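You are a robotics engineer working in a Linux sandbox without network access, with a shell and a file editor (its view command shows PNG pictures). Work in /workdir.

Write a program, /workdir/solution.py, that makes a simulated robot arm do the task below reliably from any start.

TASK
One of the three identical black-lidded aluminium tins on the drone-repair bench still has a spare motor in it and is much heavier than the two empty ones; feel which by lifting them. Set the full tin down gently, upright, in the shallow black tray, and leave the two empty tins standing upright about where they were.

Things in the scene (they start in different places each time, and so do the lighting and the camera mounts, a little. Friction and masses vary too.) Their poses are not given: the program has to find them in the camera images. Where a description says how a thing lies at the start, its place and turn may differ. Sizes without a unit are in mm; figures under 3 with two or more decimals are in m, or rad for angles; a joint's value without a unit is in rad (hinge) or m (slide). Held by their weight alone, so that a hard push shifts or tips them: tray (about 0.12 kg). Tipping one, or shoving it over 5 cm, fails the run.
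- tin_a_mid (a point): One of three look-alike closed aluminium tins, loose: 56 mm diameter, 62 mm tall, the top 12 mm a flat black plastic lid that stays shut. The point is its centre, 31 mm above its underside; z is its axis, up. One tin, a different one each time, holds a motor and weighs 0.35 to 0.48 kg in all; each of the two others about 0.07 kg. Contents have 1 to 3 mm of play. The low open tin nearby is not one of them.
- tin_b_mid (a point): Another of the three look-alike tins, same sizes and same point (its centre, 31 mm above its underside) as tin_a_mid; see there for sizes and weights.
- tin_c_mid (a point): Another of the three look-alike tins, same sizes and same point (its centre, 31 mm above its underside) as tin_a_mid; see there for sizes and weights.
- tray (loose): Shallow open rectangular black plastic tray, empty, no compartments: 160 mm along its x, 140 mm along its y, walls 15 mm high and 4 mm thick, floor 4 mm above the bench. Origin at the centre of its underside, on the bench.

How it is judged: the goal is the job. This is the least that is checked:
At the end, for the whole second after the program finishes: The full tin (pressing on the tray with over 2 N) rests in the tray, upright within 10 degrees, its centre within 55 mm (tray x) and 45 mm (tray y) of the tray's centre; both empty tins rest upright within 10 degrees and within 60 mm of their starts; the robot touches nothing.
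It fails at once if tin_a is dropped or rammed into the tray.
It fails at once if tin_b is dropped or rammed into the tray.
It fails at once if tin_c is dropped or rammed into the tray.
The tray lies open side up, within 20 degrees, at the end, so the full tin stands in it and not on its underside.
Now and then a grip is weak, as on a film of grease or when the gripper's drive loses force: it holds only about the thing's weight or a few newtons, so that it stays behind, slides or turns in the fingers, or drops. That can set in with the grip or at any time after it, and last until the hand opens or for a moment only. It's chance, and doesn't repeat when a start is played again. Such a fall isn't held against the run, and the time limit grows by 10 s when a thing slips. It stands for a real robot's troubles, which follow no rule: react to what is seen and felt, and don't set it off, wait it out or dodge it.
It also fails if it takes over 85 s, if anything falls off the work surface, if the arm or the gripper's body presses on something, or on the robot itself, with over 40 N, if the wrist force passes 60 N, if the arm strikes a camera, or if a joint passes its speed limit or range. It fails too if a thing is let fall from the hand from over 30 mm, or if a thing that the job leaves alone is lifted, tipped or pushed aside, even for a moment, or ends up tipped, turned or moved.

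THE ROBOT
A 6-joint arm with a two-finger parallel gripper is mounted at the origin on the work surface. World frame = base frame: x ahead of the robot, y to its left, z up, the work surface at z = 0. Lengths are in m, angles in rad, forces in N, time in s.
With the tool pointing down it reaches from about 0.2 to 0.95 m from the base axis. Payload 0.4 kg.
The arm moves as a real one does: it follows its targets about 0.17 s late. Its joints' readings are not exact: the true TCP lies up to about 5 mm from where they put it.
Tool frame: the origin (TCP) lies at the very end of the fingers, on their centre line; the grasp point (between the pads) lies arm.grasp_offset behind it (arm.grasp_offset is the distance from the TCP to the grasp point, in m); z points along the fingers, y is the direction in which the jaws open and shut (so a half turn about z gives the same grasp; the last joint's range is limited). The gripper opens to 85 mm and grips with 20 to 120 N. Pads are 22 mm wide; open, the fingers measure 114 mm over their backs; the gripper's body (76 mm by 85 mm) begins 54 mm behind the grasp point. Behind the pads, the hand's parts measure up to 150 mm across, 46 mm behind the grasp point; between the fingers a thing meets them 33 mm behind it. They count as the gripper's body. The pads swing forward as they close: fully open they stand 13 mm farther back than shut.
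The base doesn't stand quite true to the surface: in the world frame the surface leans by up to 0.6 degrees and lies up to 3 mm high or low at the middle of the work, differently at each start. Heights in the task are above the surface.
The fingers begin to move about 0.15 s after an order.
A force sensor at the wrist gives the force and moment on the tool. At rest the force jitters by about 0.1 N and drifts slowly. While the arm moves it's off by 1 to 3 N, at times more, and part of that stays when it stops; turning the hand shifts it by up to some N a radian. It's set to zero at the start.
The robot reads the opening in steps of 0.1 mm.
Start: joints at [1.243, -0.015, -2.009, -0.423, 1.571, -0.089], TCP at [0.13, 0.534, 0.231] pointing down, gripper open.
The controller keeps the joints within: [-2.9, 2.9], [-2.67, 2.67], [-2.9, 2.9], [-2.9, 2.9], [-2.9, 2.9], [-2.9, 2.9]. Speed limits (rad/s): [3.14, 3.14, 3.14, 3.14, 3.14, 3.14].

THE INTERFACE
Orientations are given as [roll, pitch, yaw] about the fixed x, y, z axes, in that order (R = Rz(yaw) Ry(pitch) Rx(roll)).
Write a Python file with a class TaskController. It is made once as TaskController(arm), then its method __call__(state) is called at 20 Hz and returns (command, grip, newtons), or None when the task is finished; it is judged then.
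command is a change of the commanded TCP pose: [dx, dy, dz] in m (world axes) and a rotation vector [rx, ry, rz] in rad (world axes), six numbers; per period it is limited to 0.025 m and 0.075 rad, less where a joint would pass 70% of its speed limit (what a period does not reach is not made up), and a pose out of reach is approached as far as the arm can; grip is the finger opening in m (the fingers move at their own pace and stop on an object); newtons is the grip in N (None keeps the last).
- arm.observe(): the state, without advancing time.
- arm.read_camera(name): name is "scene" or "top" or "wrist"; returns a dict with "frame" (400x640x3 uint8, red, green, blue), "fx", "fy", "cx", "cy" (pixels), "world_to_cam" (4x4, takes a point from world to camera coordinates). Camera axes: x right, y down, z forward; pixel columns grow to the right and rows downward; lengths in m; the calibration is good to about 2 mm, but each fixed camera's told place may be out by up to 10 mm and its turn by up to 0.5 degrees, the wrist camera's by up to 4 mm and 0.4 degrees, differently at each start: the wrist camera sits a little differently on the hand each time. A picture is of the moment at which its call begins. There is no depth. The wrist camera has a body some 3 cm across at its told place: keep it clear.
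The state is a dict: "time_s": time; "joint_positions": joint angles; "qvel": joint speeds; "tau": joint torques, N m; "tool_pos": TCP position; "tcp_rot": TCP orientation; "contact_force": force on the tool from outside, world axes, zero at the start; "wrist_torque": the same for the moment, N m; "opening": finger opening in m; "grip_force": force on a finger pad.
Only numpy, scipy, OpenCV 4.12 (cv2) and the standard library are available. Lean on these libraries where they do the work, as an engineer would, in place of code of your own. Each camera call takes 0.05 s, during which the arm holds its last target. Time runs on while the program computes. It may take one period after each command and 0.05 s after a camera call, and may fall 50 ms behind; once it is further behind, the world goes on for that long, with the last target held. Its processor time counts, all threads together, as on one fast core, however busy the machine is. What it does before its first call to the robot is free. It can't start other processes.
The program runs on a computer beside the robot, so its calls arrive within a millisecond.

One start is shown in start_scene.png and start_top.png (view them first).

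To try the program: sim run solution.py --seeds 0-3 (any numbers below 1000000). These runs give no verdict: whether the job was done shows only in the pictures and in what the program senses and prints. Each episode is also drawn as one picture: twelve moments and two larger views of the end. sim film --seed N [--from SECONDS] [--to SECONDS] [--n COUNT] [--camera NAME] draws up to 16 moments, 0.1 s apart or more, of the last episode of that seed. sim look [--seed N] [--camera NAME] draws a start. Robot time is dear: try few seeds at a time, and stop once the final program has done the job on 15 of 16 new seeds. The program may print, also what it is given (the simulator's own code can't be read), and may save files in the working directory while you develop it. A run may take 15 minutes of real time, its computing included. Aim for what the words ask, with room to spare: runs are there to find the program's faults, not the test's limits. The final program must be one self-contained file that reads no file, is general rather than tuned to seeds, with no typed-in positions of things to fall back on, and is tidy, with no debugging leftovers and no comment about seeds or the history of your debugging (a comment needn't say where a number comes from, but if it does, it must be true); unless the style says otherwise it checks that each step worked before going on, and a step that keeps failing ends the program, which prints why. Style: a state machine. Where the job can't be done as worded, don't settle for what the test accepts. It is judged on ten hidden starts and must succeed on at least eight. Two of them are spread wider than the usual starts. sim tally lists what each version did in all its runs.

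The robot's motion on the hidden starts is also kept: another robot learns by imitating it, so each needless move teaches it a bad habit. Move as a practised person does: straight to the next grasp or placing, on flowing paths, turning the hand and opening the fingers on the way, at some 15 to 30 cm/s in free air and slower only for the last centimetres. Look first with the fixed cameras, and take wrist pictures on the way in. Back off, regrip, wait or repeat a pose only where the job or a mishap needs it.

View /workdir/start_scene.png

View /workdir/start_top.png

```bash
cd /workdir; ls -la; sim --help; sim run --help; sim look --help; sim film --help; python3 -c "import cv2,scipy,numpy;print(cv2.__version__,scipy.__version__,numpy.__version__)"; nproc
```

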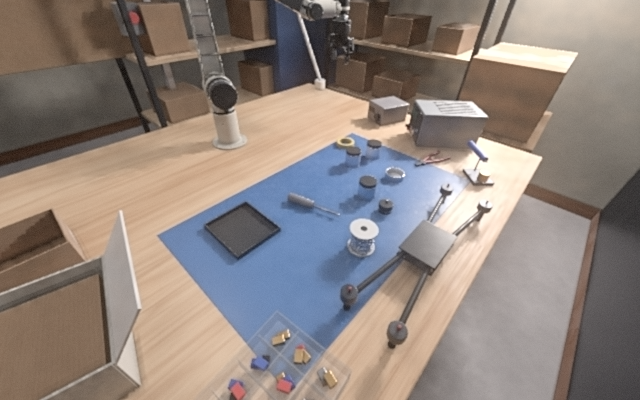

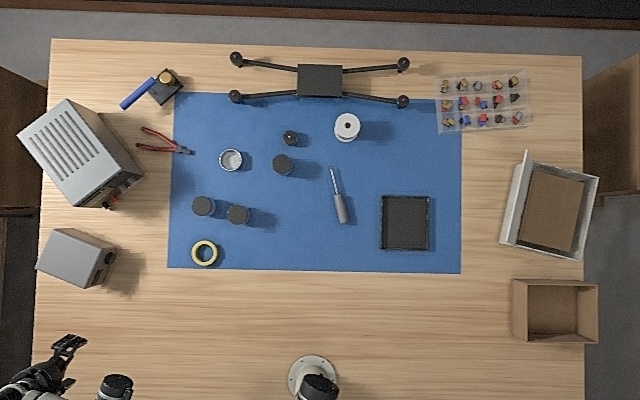

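```text
total 760
drwxr-xr-x  3 agent agent   4096 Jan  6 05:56 .
drwxr-xr-x 23 root  root    4096 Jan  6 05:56 ..
drwxr-xr-x  2 agent agent   4096 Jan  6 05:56 pics
-rw-r--r--  1 agent agent 358035 Jan  1  1970 start_scene.png
-rw-r--r--  1 agent agent 404495 Jan  1  1970 start_top.png
usage: sim [-h] {run,look,film,tally} ...

positional arguments:
  {run,look,film,tally}

options:
  -h, --help            show this help message and exit
usage: sim run [-h] [--seeds SEEDS] [--film] program

positional arguments:
  program

options:
  -h, --help     show this help message and exit
  --seeds SEEDS
  --film
usage: sim look [-h] [--seed SEED] [--camera CAMERA]

options:
  -h, --help       show this help message and exit
  --seed SEED
  --camera CAMERA
usage: sim film [-h] [--seed SEED] [--from START] [--to STOP] [--n N]
                [--camera CAMERA]

options:
  -h, --help       show this help message and exit
  --seed SEED
  --from START
  --to STOP
  --n N
  --camera CAMERA
4.12.0 1.16.1 2.3.5
4
```

```bash
cd /workdir; for s in 1 2 3 4 5 6; do sim look --seed $s --camera top; done; sim look --seed 1 --camera wrist; sim look --seed 1; ls -la pics
```

```text
picture: /workdir/pics/look_1.png
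picture: /workdir/pics/look_2.png
picture: /workdir/pics/look_3.png
picture: /workdir/pics/look_4.png
picture: /workdir/pics/look_5.png
picture: /workdir/pics/look_6.png
picture: /workdir/pics/look_7.png
picture: /workdir/pics/look_8.png
total 3048
drwxr-xr-x 2 agent agent   4096 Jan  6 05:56 .
drwxr-xr-x 3 agent agent   4096 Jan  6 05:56 ..
-rw-r--r-- 1 agent agent 395257 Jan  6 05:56 look_1.png
-rw-r--r-- 1 agent agent 405158 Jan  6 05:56 look_2.png
-rw-r--r-- 1 agent agent 405499 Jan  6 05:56 look_3.png
-rw-r--r-- 1 agent agent 398074 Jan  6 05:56 look_4.png
-rw-r--r-- 1 agent agent 401868 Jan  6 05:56 look_5.png
-rw-r--r-- 1 agent agent 403091 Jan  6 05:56 look_6.png
-rw-r--r-- 1 agent agent 328722 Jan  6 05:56 look_7.png
-rw-r--r-- 1 agent agent 359417 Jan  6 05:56 look_8.png
```

```bash
cd /workdir; python3 -c "
import cv2,numpy as np
I=[cv2.imread(f'pics/look_{i}.png') for i in range(1,9)]
print([i.shape for i in I])
cv2.imwrite('m.png',np.vstack([np.hstack(I[i:i+2]) for i in range(0,8,2)]))"
```

View /workdir/m.png

```text
[(400, 640, 3), (400, 640, 3), (400, 640, 3), (400, 640, 3), (400, 640, 3), (400, 640, 3), (400, 640, 3), (400, 640, 3)]
```

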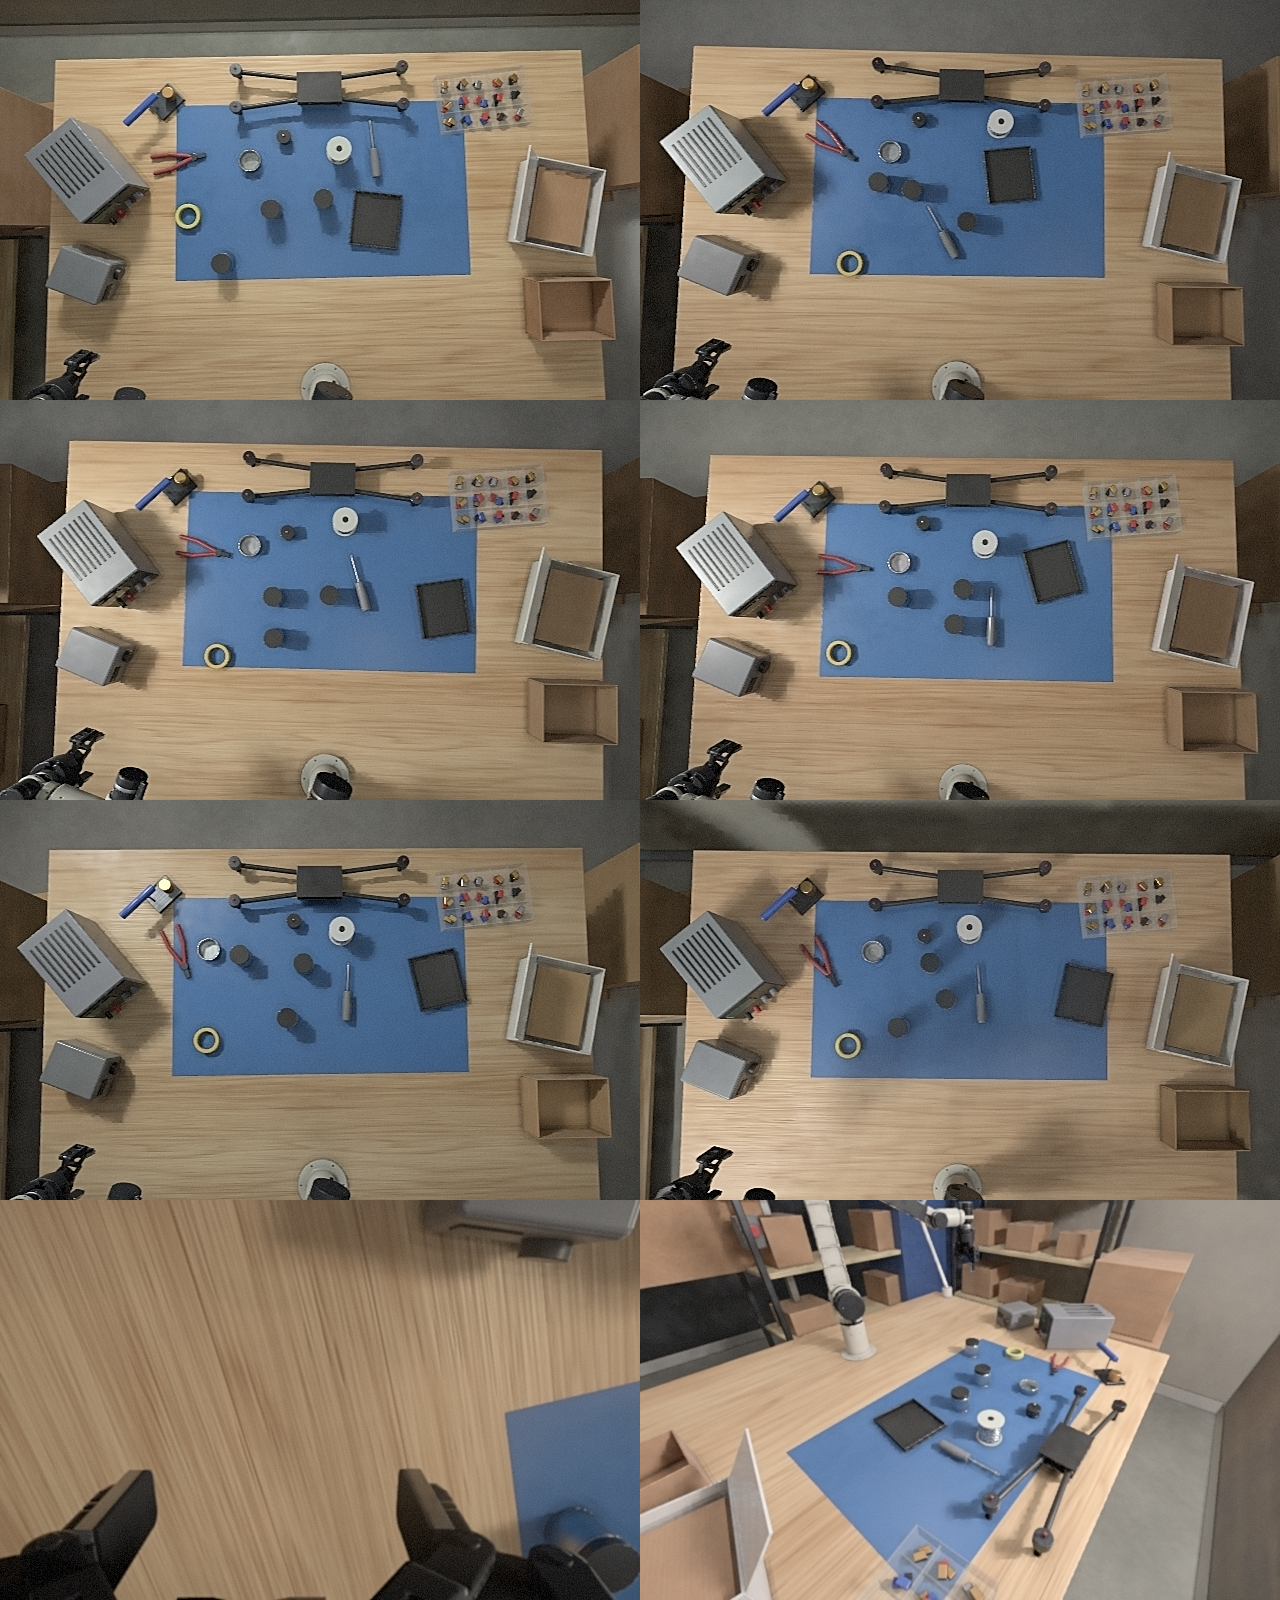

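```bash
cd /workdir; mkdir -p data; cat > probe.py <<'E'
import numpy as np, pickle, time, os
class TaskController:
    def __init__(s, arm):
        s.arm=arm
    def __call__(s, st):
        d={n:s.arm.read_camera(n) for n in ('top','scene','wrist')}
        d['st']=st
        k=len(os.listdir('/workdir/data'))
        pickle.dump(d,open(f'/workdir/data/s{k:03d}_{os.getpid()}.pkl','wb'))
        if k==0:
            np.set_printoptions(precision=4,suppress=True)
            print(st, s.arm.grasp_offset, [a for a in dir(s.arm) if a[0]!='_'])
            for n in ('top','scene','wrist'): print(n,{a:b for a,b in d[n].items() if a!='frame'}, np.linalg.inv(d[n]['world_to_cam']))
        return None
E
time sim run probe.py --seeds 0-11; ls data pics; sim tally
```

```text
seed 0: ran (1.45 s)
  peaks (forces smoothed over 0.04 s; joint_speed as a share of its limit): {'wrist_N': 0.01, 'joint_speed': 0.0}
seed 1: ran (1.45 s)
  peaks (forces smoothed over 0.04 s; joint_speed as a share of its limit): {'wrist_N': 0.05, 'joint_speed': 0.0}
  printed:
    {'time_s': 0.0, 'joint_positions': array([ 1.2445, -0.015 , -2.0122, -0.4189,  1.5735, -0.0892]), 'qvel': array([-0.0002, -0.0003, -0.0018, -0.0005,  0.0017,  0.0012]), 'tau': array([ -0.0831, -16.6734,  13.6471,  -2.8465,   0.0184,   0.0272]), 'tool_pos': array([0.1279, 0.5327, 0.2287]), 'tcp_rot': array([-3.1382,  0.0072,  1.3337]), 'contact_force': array([0., 0., 0.]), 'wrist_torque': array([0.0096, 0.0064, 0.0036]), 'grip_force': 0.0, 'opening': 0.085344} 0.0187 ['Unreachable', 'grasp_offset', 'observe', 'read_camera']
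    top {'fx': 411.586619429, 'fy': 411.586619429, 'cx': 330.0047400581173, 'cy': 196.53515517423634, 'world_to_cam': array([[-0.02  , -0.9998, -0.0041, -0.001 ],
           [-0.9976,  0.0203, -0.0661,  0.5375],
           [ 0.0662,  0.0028, -0.9978,  1.1763],
           [ 0.    ,  0.    ,  0.    ,  1.    ]])} [[-0.02   -0.9976  0.0662  0.4584]
     [-0.9998  0.0203  0.0028 -0.0151]
     [-0.0041 -0.0661 -0.9978  1.2093]
     [ 0.      0.      0.      1.    ]]
    scene {'fx': 274.73215837370105, 'fy': 274.73215837370105, 'cx': 317.0875880937112, 'cy': 195.17431522173138, 'world_to_cam': array([[ 0.769 ,  0.6392,  0.0025, -0.403 ],
           [ 0.3866, -0.462 , -0.7982, -0.1781],
           [-0.5091,  0.6148, -0.6024,  1.1228],
           [ 0.    ,  0.    ,  0.    ,  1.    ]])} [[ 0.769   0.3866 -0.5091  0.9504]
     [ 0.6392 -0.462   0.6148 -0.515 ]
     [ 0.0025 -0.7982 -0.6024  0.5352]
     [ 0.      0.      0.      1.    ]]
    wrist {'fx': 407.9157256627175, 'fy': 407.9157256627175, 'cx': 311.28995409621416, 'cy': 194.3410832030008, 'world_to_cam': array([[ 0.972 , -0.2347, -0.0049, -0.0082],
           [-0.2231, -0.9298,  0.2926,  0.4858],
           [-0.0732, -0.2834, -0.9562,  0.5356],
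           [ 0.    ,  0.    ,  0.    ,  1.    ]])} [[ 0.972  -0.2231 -0.0732  0.1556]
     [-0.2347 -0.9298 -0.2834  0.6016]
     [-0.0049  0.2926 -0.9562  0.37  ]
     [ 0.      0.      0.      1.    ]]
seed 2: ran (1.45 s)
  peaks (forces smoothed over 0.04 s; joint_speed as a share of its limit): {'wrist_N': 0.01, 'joint_speed': 0.0}
seed 3: ran (1.45 s)
  peaks (forces smoothed over 0.04 s; joint_speed as a share of its limit): {'wrist_N': 0.01, 'joint_speed': 0.0}
seed 4: ran (1.45 s)
  peaks (forces smoothed over 0.04 s; joint_speed as a share of its limit): {'wrist_N': 0.05, 'joint_speed': 0.0}
seed 5: ran (1.45 s)
  peaks (forces smoothed over 0.04 s; joint_speed as a share of its limit): {'wrist_N': 0.01, 'joint_speed': 0.0}
seed 6: ran (1.45 s)
  peaks (forces smoothed over 0.04 s; joint_speed as a share of its limit): {'wrist_N': 0.05, 'joint_speed': 0.0}
seed 7: ran (1.45 s)
  peaks (forces smoothed over 0.04 s; joint_speed as a share of its limit): {'wrist_N': 0.02, 'joint_speed': 0.0}
seed 8: ran (1.45 s)
  peaks (forces smoothed over 0.04 s; joint_speed as a share of its limit): {'wrist_N': 0.01, 'joint_speed': 0.0}
seed 9: ran (1.45 s)
  peaks (forces smoothed over 0.04 s; joint_speed as a share of its limit): {'wrist_N': 0.02, 'joint_speed': 0.0}
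seed 10: ran (1.45 s)
  peaks (forces smoothed over 0.04 s; joint_speed as a share of its limit): {'wrist_N': 0.05, 'joint_speed': 0.0}
seed 11: ran (1.45 s)
  peaks (forces smoothed over 0.04 s; joint_speed as a share of its limit): {'wrist_N': 0.01, 'joint_speed': 0.0}
12 run
data:
s000_1295.pkl
s001_1294.pkl
s002_1296.pkl
s003_1297.pkl
s004_1724.pkl
s005_1721.pkl
s006_1727.pkl
s007_1730.pkl
s008_2012.pkl
s009_2018.pkl
s010_2114.pkl
s011_2338.pkl

pics:
look_1.png
look_2.png
look_3.png
look_4.png
look_5.png
look_6.png
look_7.png
look_8.png
version 1, probe.py: 12 runs, on seeds 0-11; peak wrist force 0 N, highest fall 0 mm, largest shift of a thing to be left alone 0 mm
The program as it stands hasn't run.

real	0m12.127s
user	0m0.032s
sys	0m0.008s
```

```bash
cd /workdir; cat > v0.py <<'E'
import cv2,numpy as np,pickle,glob
from scipy.spatial.transform import Rotation as Ro
np.set_printoptions(precision=4,suppress=True)
T=[];S=[]
for f in sorted(glob.glob('data/s*.pkl')):
    d=pickle.load(open(f,'rb'))
    T.append(cv2.resize(d['top']['frame'][70:300,150:500,::-1],None,fx=1.8,fy=1.8,interpolation=cv2.INTER_CUBIC))
    S.append(cv2.resize(d['scene']['frame'][100:330,150:500,::-1],None,fx=1.8,fy=1.8,interpolation=cv2.INTER_CUBIC))
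    st=d['st'];M=np.eye(4);M[:3,:3]=Ro.from_euler('xyz',st['tcp_rot']).as_matrix();M[:3,3]=st['tool_pos']
    X=np.linalg.inv(M)@np.linalg.inv(d['wrist']['world_to_cam'])
    print(X[:3,3],X[:3,2],X[:3,0],d['wrist']['fx'],np.linalg.inv(d['top']['world_to_cam'])[:3,3],st['tool_pos'])
cv2.imwrite('m.png',np.vstack([np.hstack(T[i:i+3]) for i in range(0,12,3)]))
cv2.imwrite('m2.png',np.vstack([np.hstack(S[i:i+3]) for i in range(0,12,3)]))
E
python3 v0.py
```

View /workdir/m.png

View /workdir/m2.png

```text
[ 0.0724  0.0102 -0.1418] [-0.2858 -0.0014  0.9583] [0.0001 1.     0.0015] 407.9157256627175 [ 0.4584 -0.0151  1.2093] [0.1279 0.5327 0.2287]
[ 0.0724  0.0102 -0.1418] [-0.2858 -0.0014  0.9583] [0.0002 1.     0.0015] 407.9157256627175 [ 0.4638 -0.0208  1.2156] [0.1311 0.5332 0.2306]
[ 0.0724  0.0102 -0.1418] [-0.2858 -0.0014  0.9583] [0.0002 1.     0.0015] 407.9157256627175 [ 0.4612 -0.0092  1.2179] [0.1289 0.5325 0.2287]
[ 0.0724  0.0102 -0.1418] [-0.2858 -0.0014  0.9583] [0.0002 1.     0.0015] 407.9157256627175 [ 0.471  -0.0345  1.1935] [0.1292 0.5338 0.2306]
[ 0.0724  0.0102 -0.1418] [-0.2858 -0.0014  0.9583] [0.0002 1.     0.0015] 407.9157256627175 [ 0.4606 -0.0156  1.1985] [0.1287 0.5325 0.2287]
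[ 0.0724  0.0102 -0.1418] [-0.2858 -0.0014  0.9583] [0.0002 1.     0.0015] 407.9157256627175 [ 0.4574 -0.0273  1.2139] [0.1279 0.5327 0.2287]
[ 0.0724  0.0102 -0.1418] [-0.2858 -0.0014  0.9583] [0.0001 1.     0.0015] 407.9157256627175 [ 0.4944 -0.0324  1.2072] [0.1279 0.5327 0.2287]
[ 0.0724  0.0102 -0.1418] [-0.2858 -0.0014  0.9583] [0.0002 1.     0.0015] 407.9157256627175 [ 0.4386 -0.037   1.1947] [0.1305 0.5334 0.2306]
[ 0.0724  0.0102 -0.1418] [-0.2858 -0.0014  0.9583] [0.0002 1.     0.0015] 407.9157256627175 [ 0.4865 -0.0095  1.2079] [0.1284 0.534  0.2306]
[ 0.0724  0.0102 -0.1418] [-0.2858 -0.0014  0.9583] [0.0002 1.     0.0015] 407.9157256627175 [ 0.4715 -0.0112  1.2151] [0.1279 0.5327 0.2287]
[ 0.0724  0.0102 -0.1418] [-0.2858 -0.0014  0.9583] [0.0001 1.     0.0015] 407.9157256627175 [ 0.4958 -0.0338  1.2216] [0.1283 0.534  0.2306]
[ 0.0724  0.0102 -0.1418] [-0.2858 -0.0014  0.9583] [0.0002 1.     0.0015] 407.9157256627175 [ 0.4505 -0.0213  1.218 ] [0.1311 0.5332 0.2306]
```

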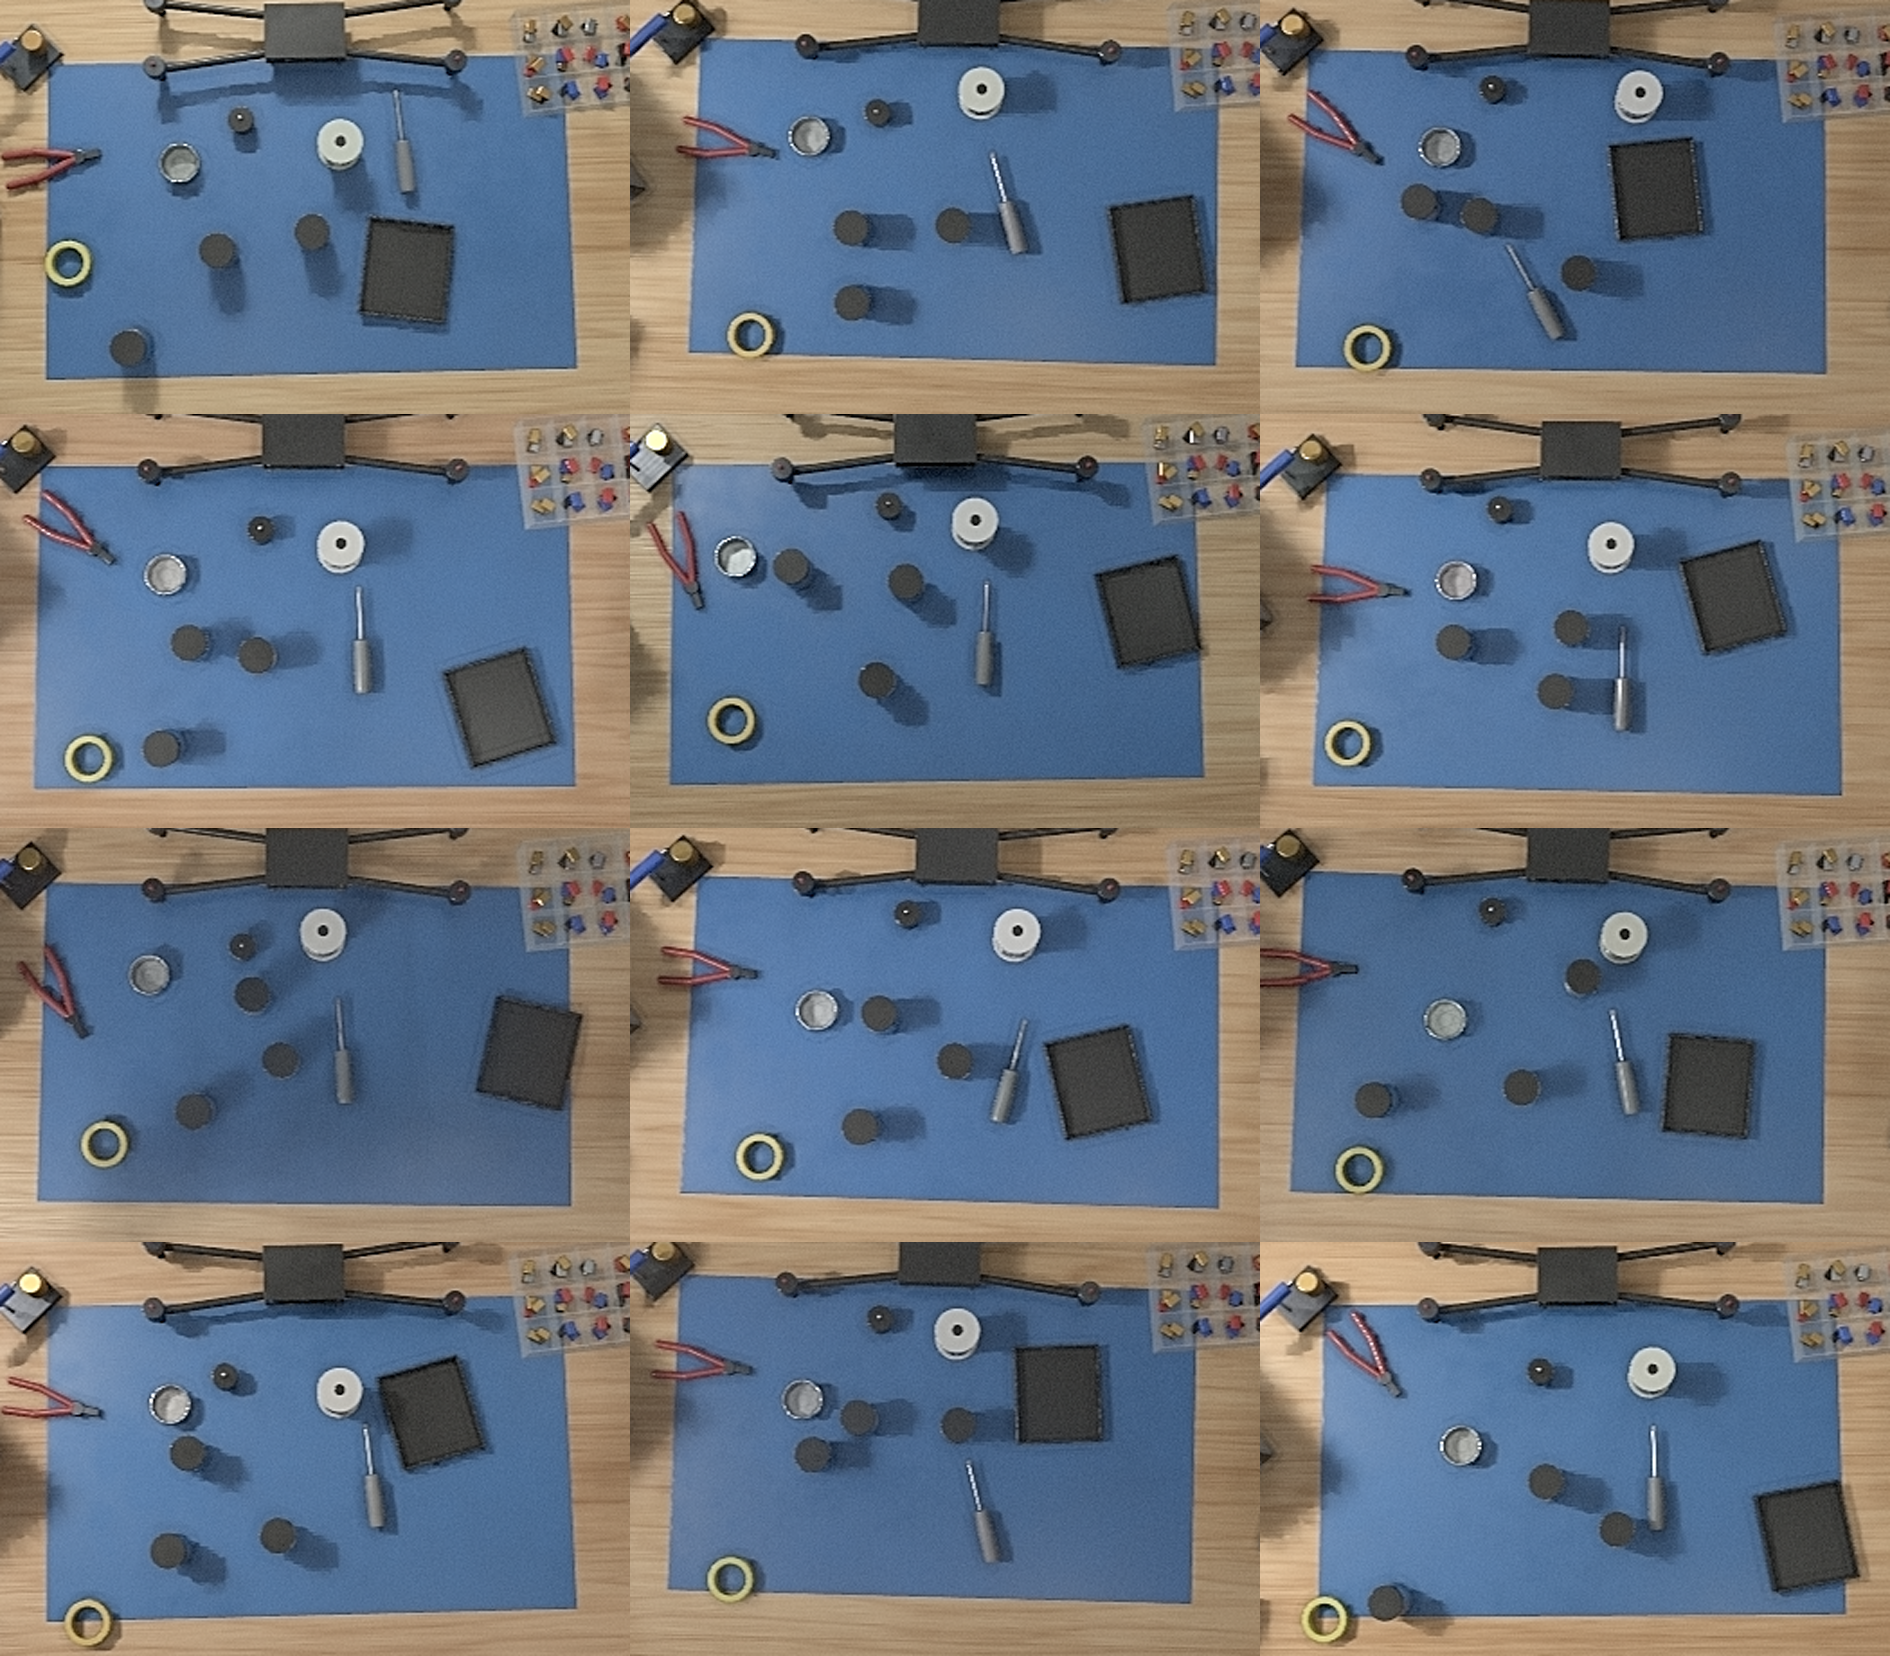

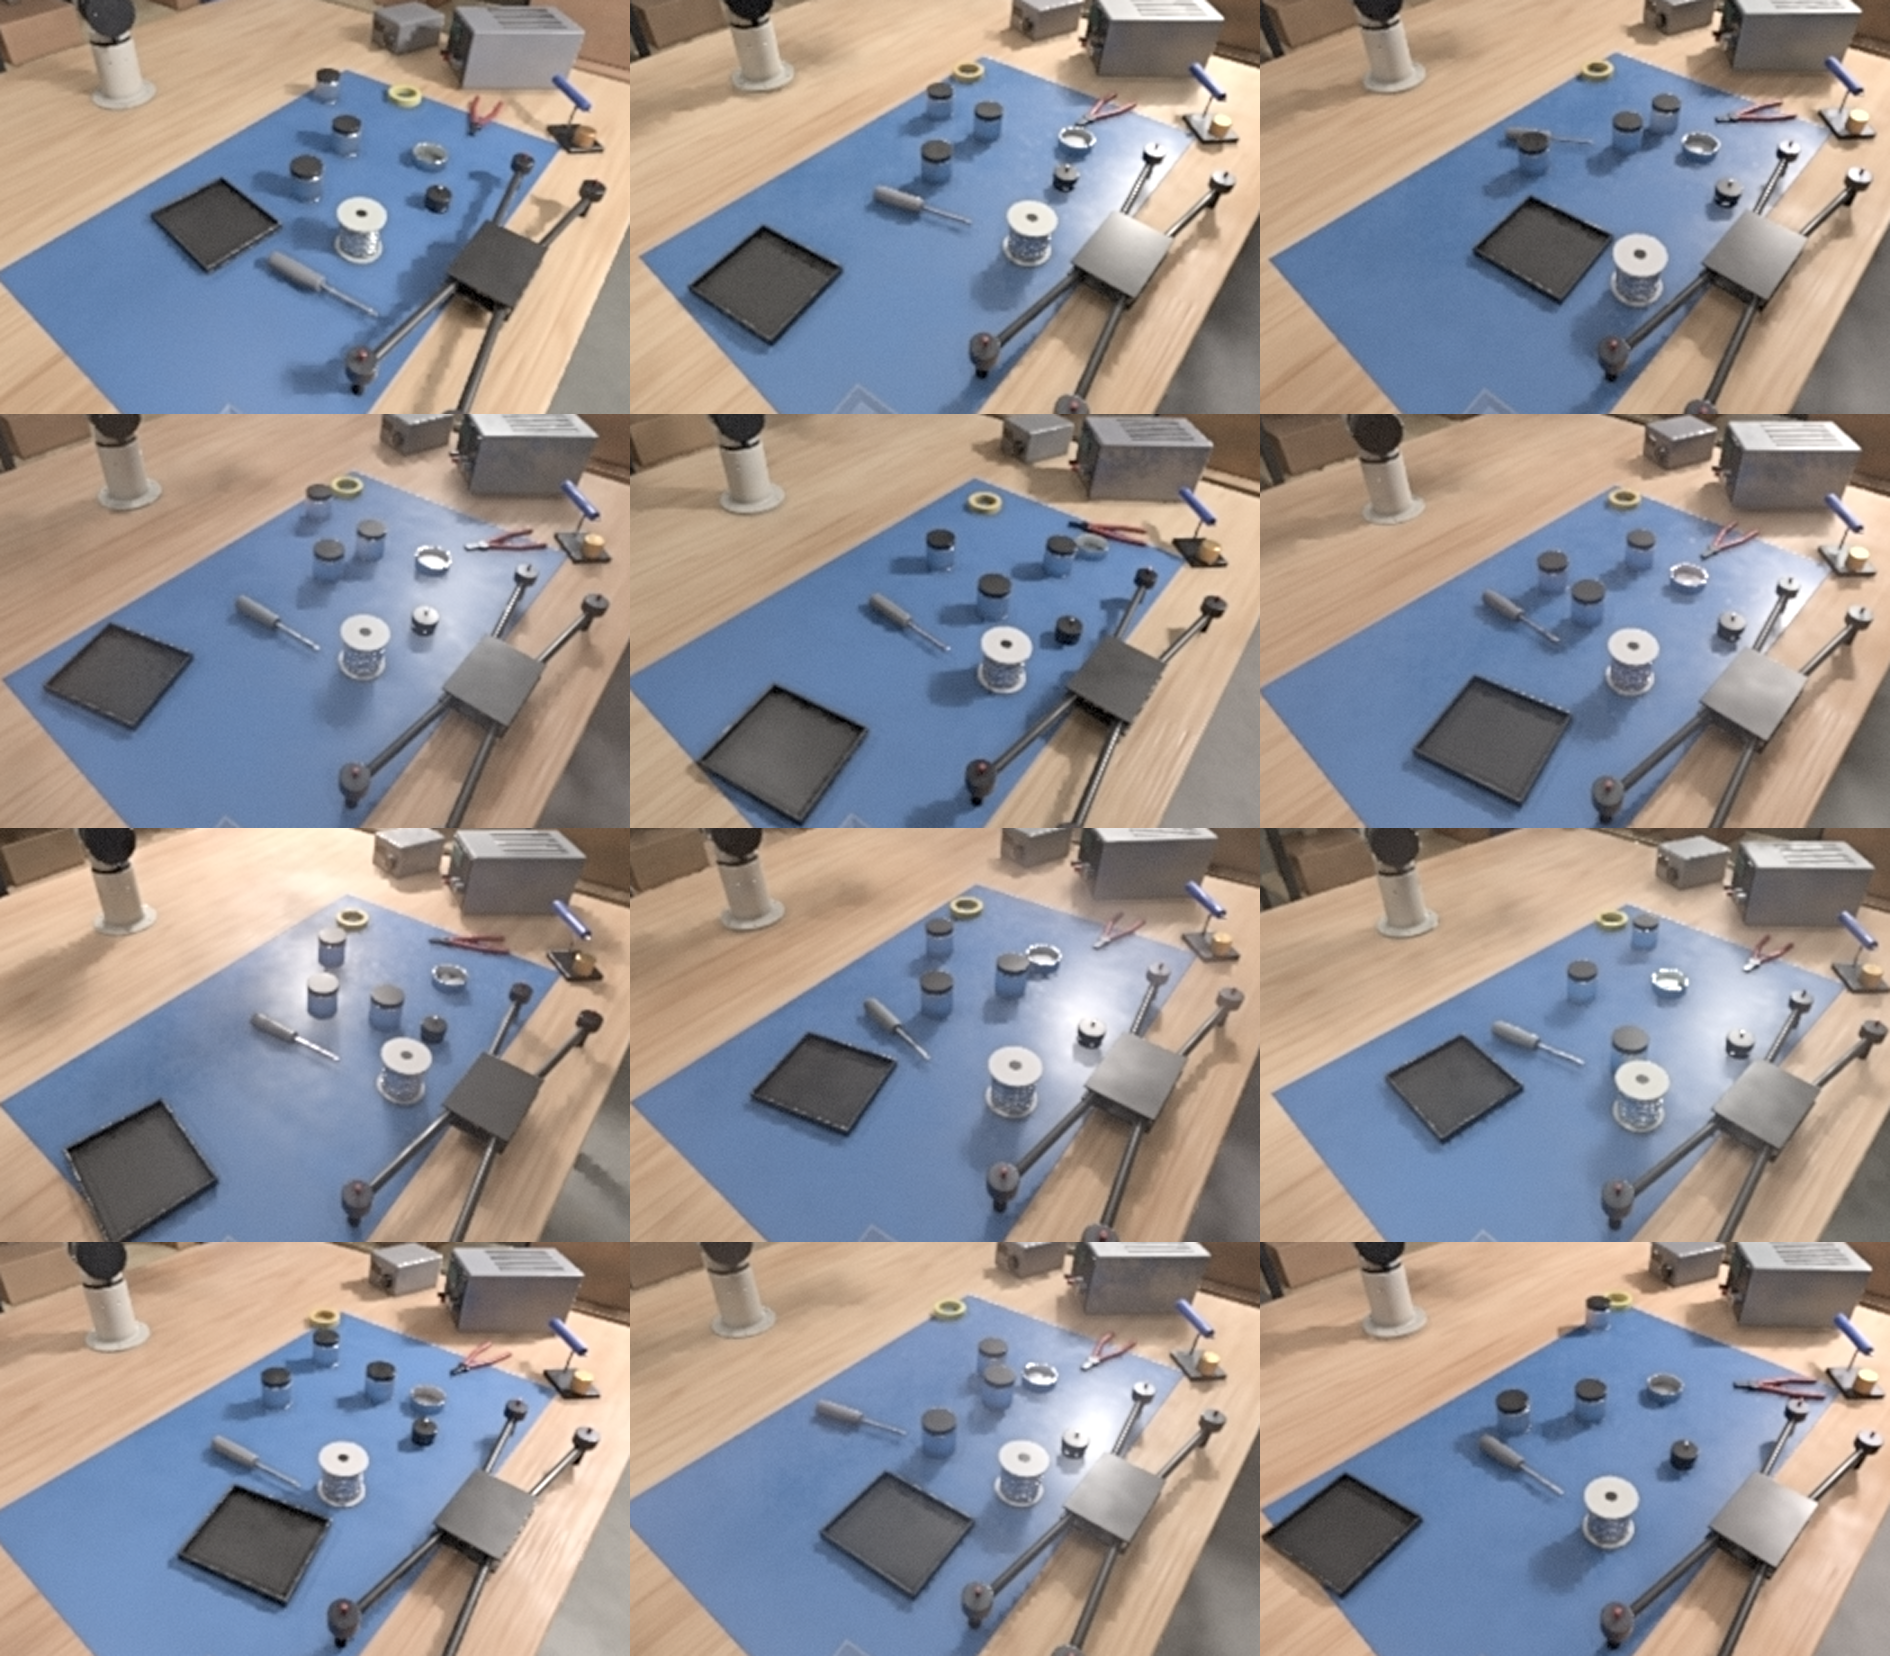

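```bash
cd /workdir; cat > v1.py <<'E'
import cv2,numpy as np,pickle,glob
np.set_printoptions(precision=3,suppress=True,linewidth=200)
def proj(c,P):
    q=P@c['world_to_cam'][:3,:3].T+c['world_to_cam'][:3,3]
    return np.stack([c['fx']*q[...,0]/q[...,2]+c['cx'],c['fy']*q[...,1]/q[...,2]+c['cy']],-1)
out=[]
for f in sorted(glob.glob('data/s*.pkl'))[:12]:
    d=pickle.load(open(f,'rb'));c=d['top']
    im=cv2.GaussianBlur(c['frame'],(0,0),0.8).astype(np.float32)
    b=(im[...,2]-im[...,0])/(im[...,2]+im[...,0]+10)
    v=im.max(2)
    out.append(np.hstack([np.clip(128+b*300,0,255)[70:300,150:500],v[70:300,150:500]]).astype(np.uint8))
cv2.imwrite('m.png',np.vstack([np.hstack(out[i:i+2]) for i in range(0,12,2)]))
d=pickle.load(open(sorted(glob.glob('data/s*.pkl'))[0],'rb'))
im=cv2.GaussianBlur(d['top']['frame'],(0,0),1)
for p in [(272,209),(376,220),(300,250),(275,228),(300,320),(376,165),(200,216)]: print(p,im[p[1],p[0]])
E
python3 v1.py
```

View /workdir/m.png

```text
(272, 209) [75 75 73]
(376, 220) [69 70 67]
(300, 250) [ 89 119 157]
(275, 228) [ 57  78 104]
(300, 320) [169 144 110]
(376, 165) [120 126 128]
(200, 216) [105 115  93]
```

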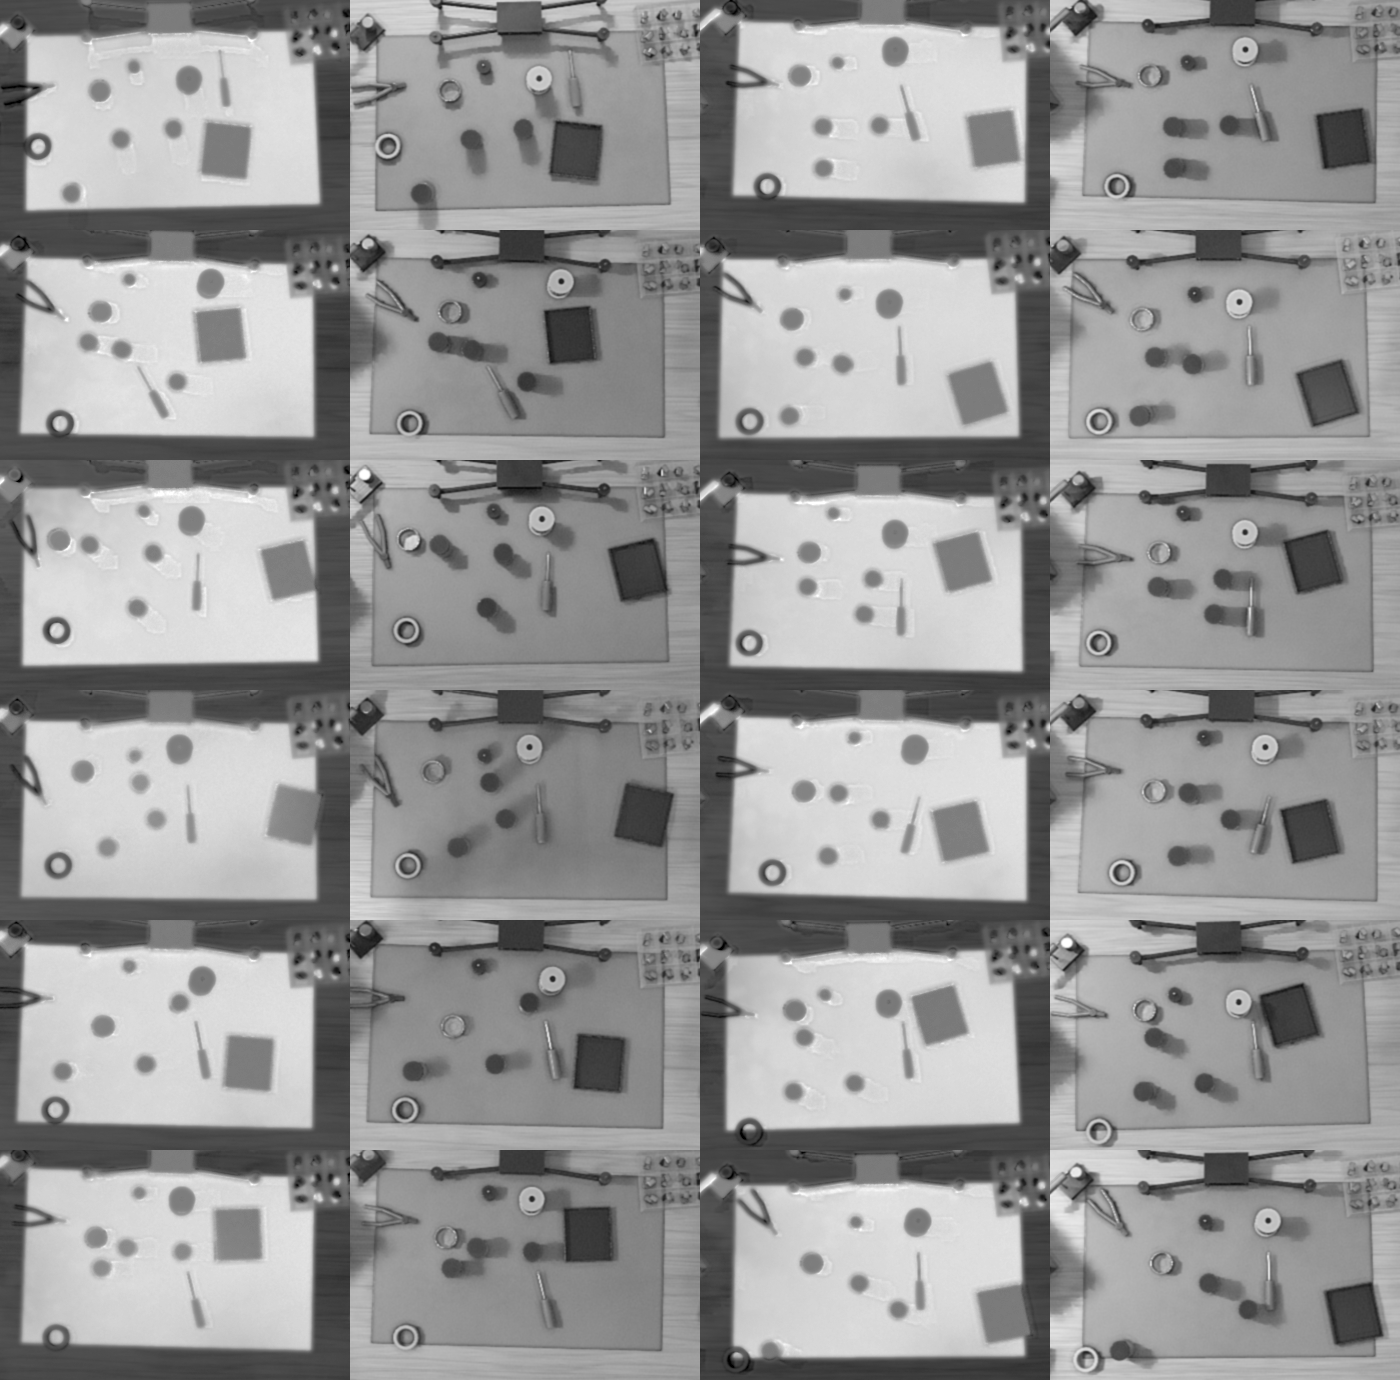

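```bash
cd /workdir; cat > head.py <<'E'
"""Find the heavy tin by lifting the tins in turn, and stand it in the tray."""
import cv2
import numpy as np
from scipy.optimize import least_squares
from scipy.spatial.transform import Rotation

cv2.setNumThreads(1)

TIN_R, TIN_H, LID_H = 0.028, 0.062, 0.012
TRAY_SIZE, TRAY_WALL, TRAY_FLOOR = (0.160, 0.140), 0.015, 0.004
E
cat > vision.py <<'E'


# ---------------------------------------------------------------- vision

def project(cam, points):
    """Pixels of world points."""
    m = cam["world_to_cam"]
    q = np.asarray(points) @ m[:3, :3].T + m[:3, 3]
    return q[..., :2] / q[..., 2:] * (cam["fx"], cam["fy"]) + (cam["cx"], cam["cy"])


class Plan:
    """A camera picture redrawn on a level plane: columns run along x, rows along y."""

    def __init__(self, cam, z, low=(0.10, -0.62), high=(0.92, 0.62), step=0.002):
        self.low, self.step = np.array(low), step
        size = np.round((np.array(high) - low) / step).astype(int)
        k = np.array([[cam["fx"], 0, cam["cx"]], [0, cam["fy"], cam["cy"]], [0, 0, 1]])
        cell = np.array([[step, 0, low[0]], [0, step, low[1]], [0, 0, z], [0, 0, 1]])
        image = cv2.warpPerspective(cam["frame"], k @ cam["world_to_cam"][:3] @ cell, tuple(size),
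                                    flags=cv2.INTER_LINEAR | cv2.WARP_INVERSE_MAP,
                                    borderMode=cv2.BORDER_REPLICATE)
        r, g, b = cv2.split(cv2.GaussianBlur(image, (0, 0), 0.8).astype(np.float32))
        self.blue = (b - r) / (b + r + 10)
        self.green = (g - r) / (g + r + 10)
        value = np.maximum(np.maximum(r, g), b)
        self.value = value / np.median(value[::4, ::4])

    def world(self, cell):
        return self.low + self.step * np.asarray(cell, float)

    def cell(self, xy):
        return (np.asarray(xy) - self.low) / self.step

    def black(self):
        """How much each cell looks like black plastic, 0 to 1."""
        neutral = np.clip(np.minimum(0.19 - self.blue, self.blue + 0.16) / 0.08, 0, 1)
        return neutral * np.clip((0.80 - self.value) / 0.15, 0, 1)

    def things(self):
        """Cells that are neither the blue mat nor the bare wood."""
        mat = self.blue > 0.16
        wood = (self.blue < -0.10) & (self.green < -0.035) & (self.green > -0.20)
        mask = (~mat & ~wood).astype(np.uint8)
        return cv2.morphologyEx(mask, cv2.MORPH_OPEN, np.ones((4, 4), np.uint8))


def ring_mean(image, step, inner, outer):
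    n = int(outer / step) + 1
    radius = np.hypot(*np.mgrid[-n:n + 1, -n:n + 1]) * step
    kernel = ((radius >= inner) & (radius <= outer)).astype(np.float32)
    return cv2.filter2D(image, -1, kernel / kernel.sum())


def find_lids(cam, count):
    """Centres of up to `count` black discs of a lid's size, at a lid's height."""
    plan = Plan(cam, TIN_H)
    black = plan.black()
    inside = np.minimum(ring_mean(black, plan.step, 0, 0.018), ring_mean(black, plan.step, 0.019, 0.026))
    score = inside - ring_mean(black, plan.step, 0.032, 0.040)
    lids = []
    while len(lids) < count:
        _, best, _, cell = cv2.minMaxLoc(score)
        if best < 0.55:
            break
        lids.append(plan.world(cell))
        cv2.circle(score, cell, int(1.7 * TIN_R / plan.step), 0, -1)
        DBG.append(round(best,2))
    return lids


def find_tray(cam):
    """Centre of the black rectangle of the tray's size, or None."""
    plan = Plan(cam, TRAY_WALL)
    mask = (plan.black() > 0.5).astype(np.uint8)
    mask = cv2.morphologyEx(mask, cv2.MORPH_CLOSE, np.ones((3, 3), np.uint8))
    mask = cv2.morphologyEx(mask, cv2.MORPH_OPEN, cv2.getStructuringElement(cv2.MORPH_ELLIPSE, (35, 35)))
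    best, centre = 0.04, None
    for contour in cv2.findContours(mask, cv2.RETR_EXTERNAL, cv2.CHAIN_APPROX_SIMPLE)[0]:
        cell, size, _ = cv2.minAreaRect(contour)
        misfit = np.abs(np.sort(size)[::-1] * plan.step - TRAY_SIZE).sum()
        DBG.append(round(misfit,3))
        if misfit < best:
            best, centre = misfit, plan.world(cell)
    return centre
E
cat > v2.py <<'E'
import pickle,glob,time
DBG=[]
exec(open('head.py').read()+open('vision.py').read())
out=[]
for f in sorted(glob.glob('data/s*.pkl'))[:12]:
    c=pickle.load(open(f,'rb'))['top'];DBG.clear();t=time.process_time()
    L=find_lids(c,5);T=find_tray(c);print(np.round(L,3).tolist(),T,[float(x) for x in DBG],time.process_time()-t)
    p=Plan(c,0.02);im=np.dstack([p.things()*120,p.things()*120,p.black()*255]).astype(np.uint8)
    for l in L+[T]: cv2.circle(im,tuple(p.cell(l).astype(int)),14,(0,255,0),1)
    out.append(im)
cv2.imwrite('m.png',np.vstack([np.hstack(out[i:i+4]) for i in range(0,12,4)]))
E
python3 v2.py
```

View /workdir/m.png

```text
[[0.504, 0.156], [0.356, 0.294], [0.53, 0.008], [0.798, 0.46]] [ 0.4669162 -0.14237  ] [0.94, 0.93, 0.91, 0.73, 0.08, 0.01] 0.05554225700000004
[[0.518, 0.154], [0.402, 0.148], [0.526, -0.006], [0.81, 0.442]] [ 0.49708109 -0.33648648] [0.9, 0.88, 0.86, 0.72, 0.078, 0.007] 0.04908919199999984
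[[0.564, 0.138], [0.584, 0.23], [0.476, -0.02], [0.82, 0.452]] [ 0.6155976  -0.14437805] [0.92, 0.92, 0.77, 0.73, 0.082, 0.008] 0.04769177899999999
[[0.384, 0.22], [0.526, 0.074], [0.546, 0.178], [0.818, 0.45]] [ 0.43955719 -0.30647031] [0.95, 0.95, 0.91, 0.75, 0.074, 0.003] 0.04633616399999996
[[0.65, 0.224], [0.472, 0.092], [0.624, 0.046]] [ 0.57582361 -0.3442941 ] [0.88, 0.84, 0.82, 0.076, 0.008] 0.04610755200000005
[[0.464, 0.034], [0.54, 0.196], [0.564, 0.01], [0.804, 0.442]] [ 0.61908844 -0.24932043] [0.92, 0.89, 0.88, 0.71, 0.084, 0.007] 0.04745650400000012
[[0.456, 0.166], [0.536, 0.032], [0.802, 0.444], [0.636, 0.078]] [ 0.55426978 -0.36652739] [0.88, 0.77, 0.64, 0.59, 0.07, 0.002] 0.04886785300000018
[[0.422, 0.132], [0.528, -0.01], [0.598, 0.11], [0.804, 0.446]] [ 0.50439105 -0.2356076 ] [0.91, 0.86, 0.86, 0.74, 0.076, 0.008] 0.046354707000000106
[[0.462, 0.284], [0.488, 0.056], [0.662, -0.034], [0.81, 0.442]] [ 0.49751172 -0.24134708] [0.93, 0.92, 0.89, 0.68, 0.078, 0.006] 0.04794622199999998
[[0.432, 0.224], [0.452, 0.052], [0.584, 0.192]] [ 0.64247058 -0.19788235] [0.93, 0.89, 0.88, 0.078, 0.006] 0.04661501999999995
[[0.596, 0.12], [0.536, 0.19], [0.588, -0.038], [0.812, 0.448]] [ 0.64665887 -0.19903534] [0.83, 0.75, 0.75, 0.69, 0.084, 0.008] 0.04680906600000001
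[[0.514, 0.05], [0.44, -0.06], [0.328, 0.3]] [ 0.42518399 -0.36551199] [0.92, 0.89, 0.77, 0.086, 0.01] 0.04648316600000002
```

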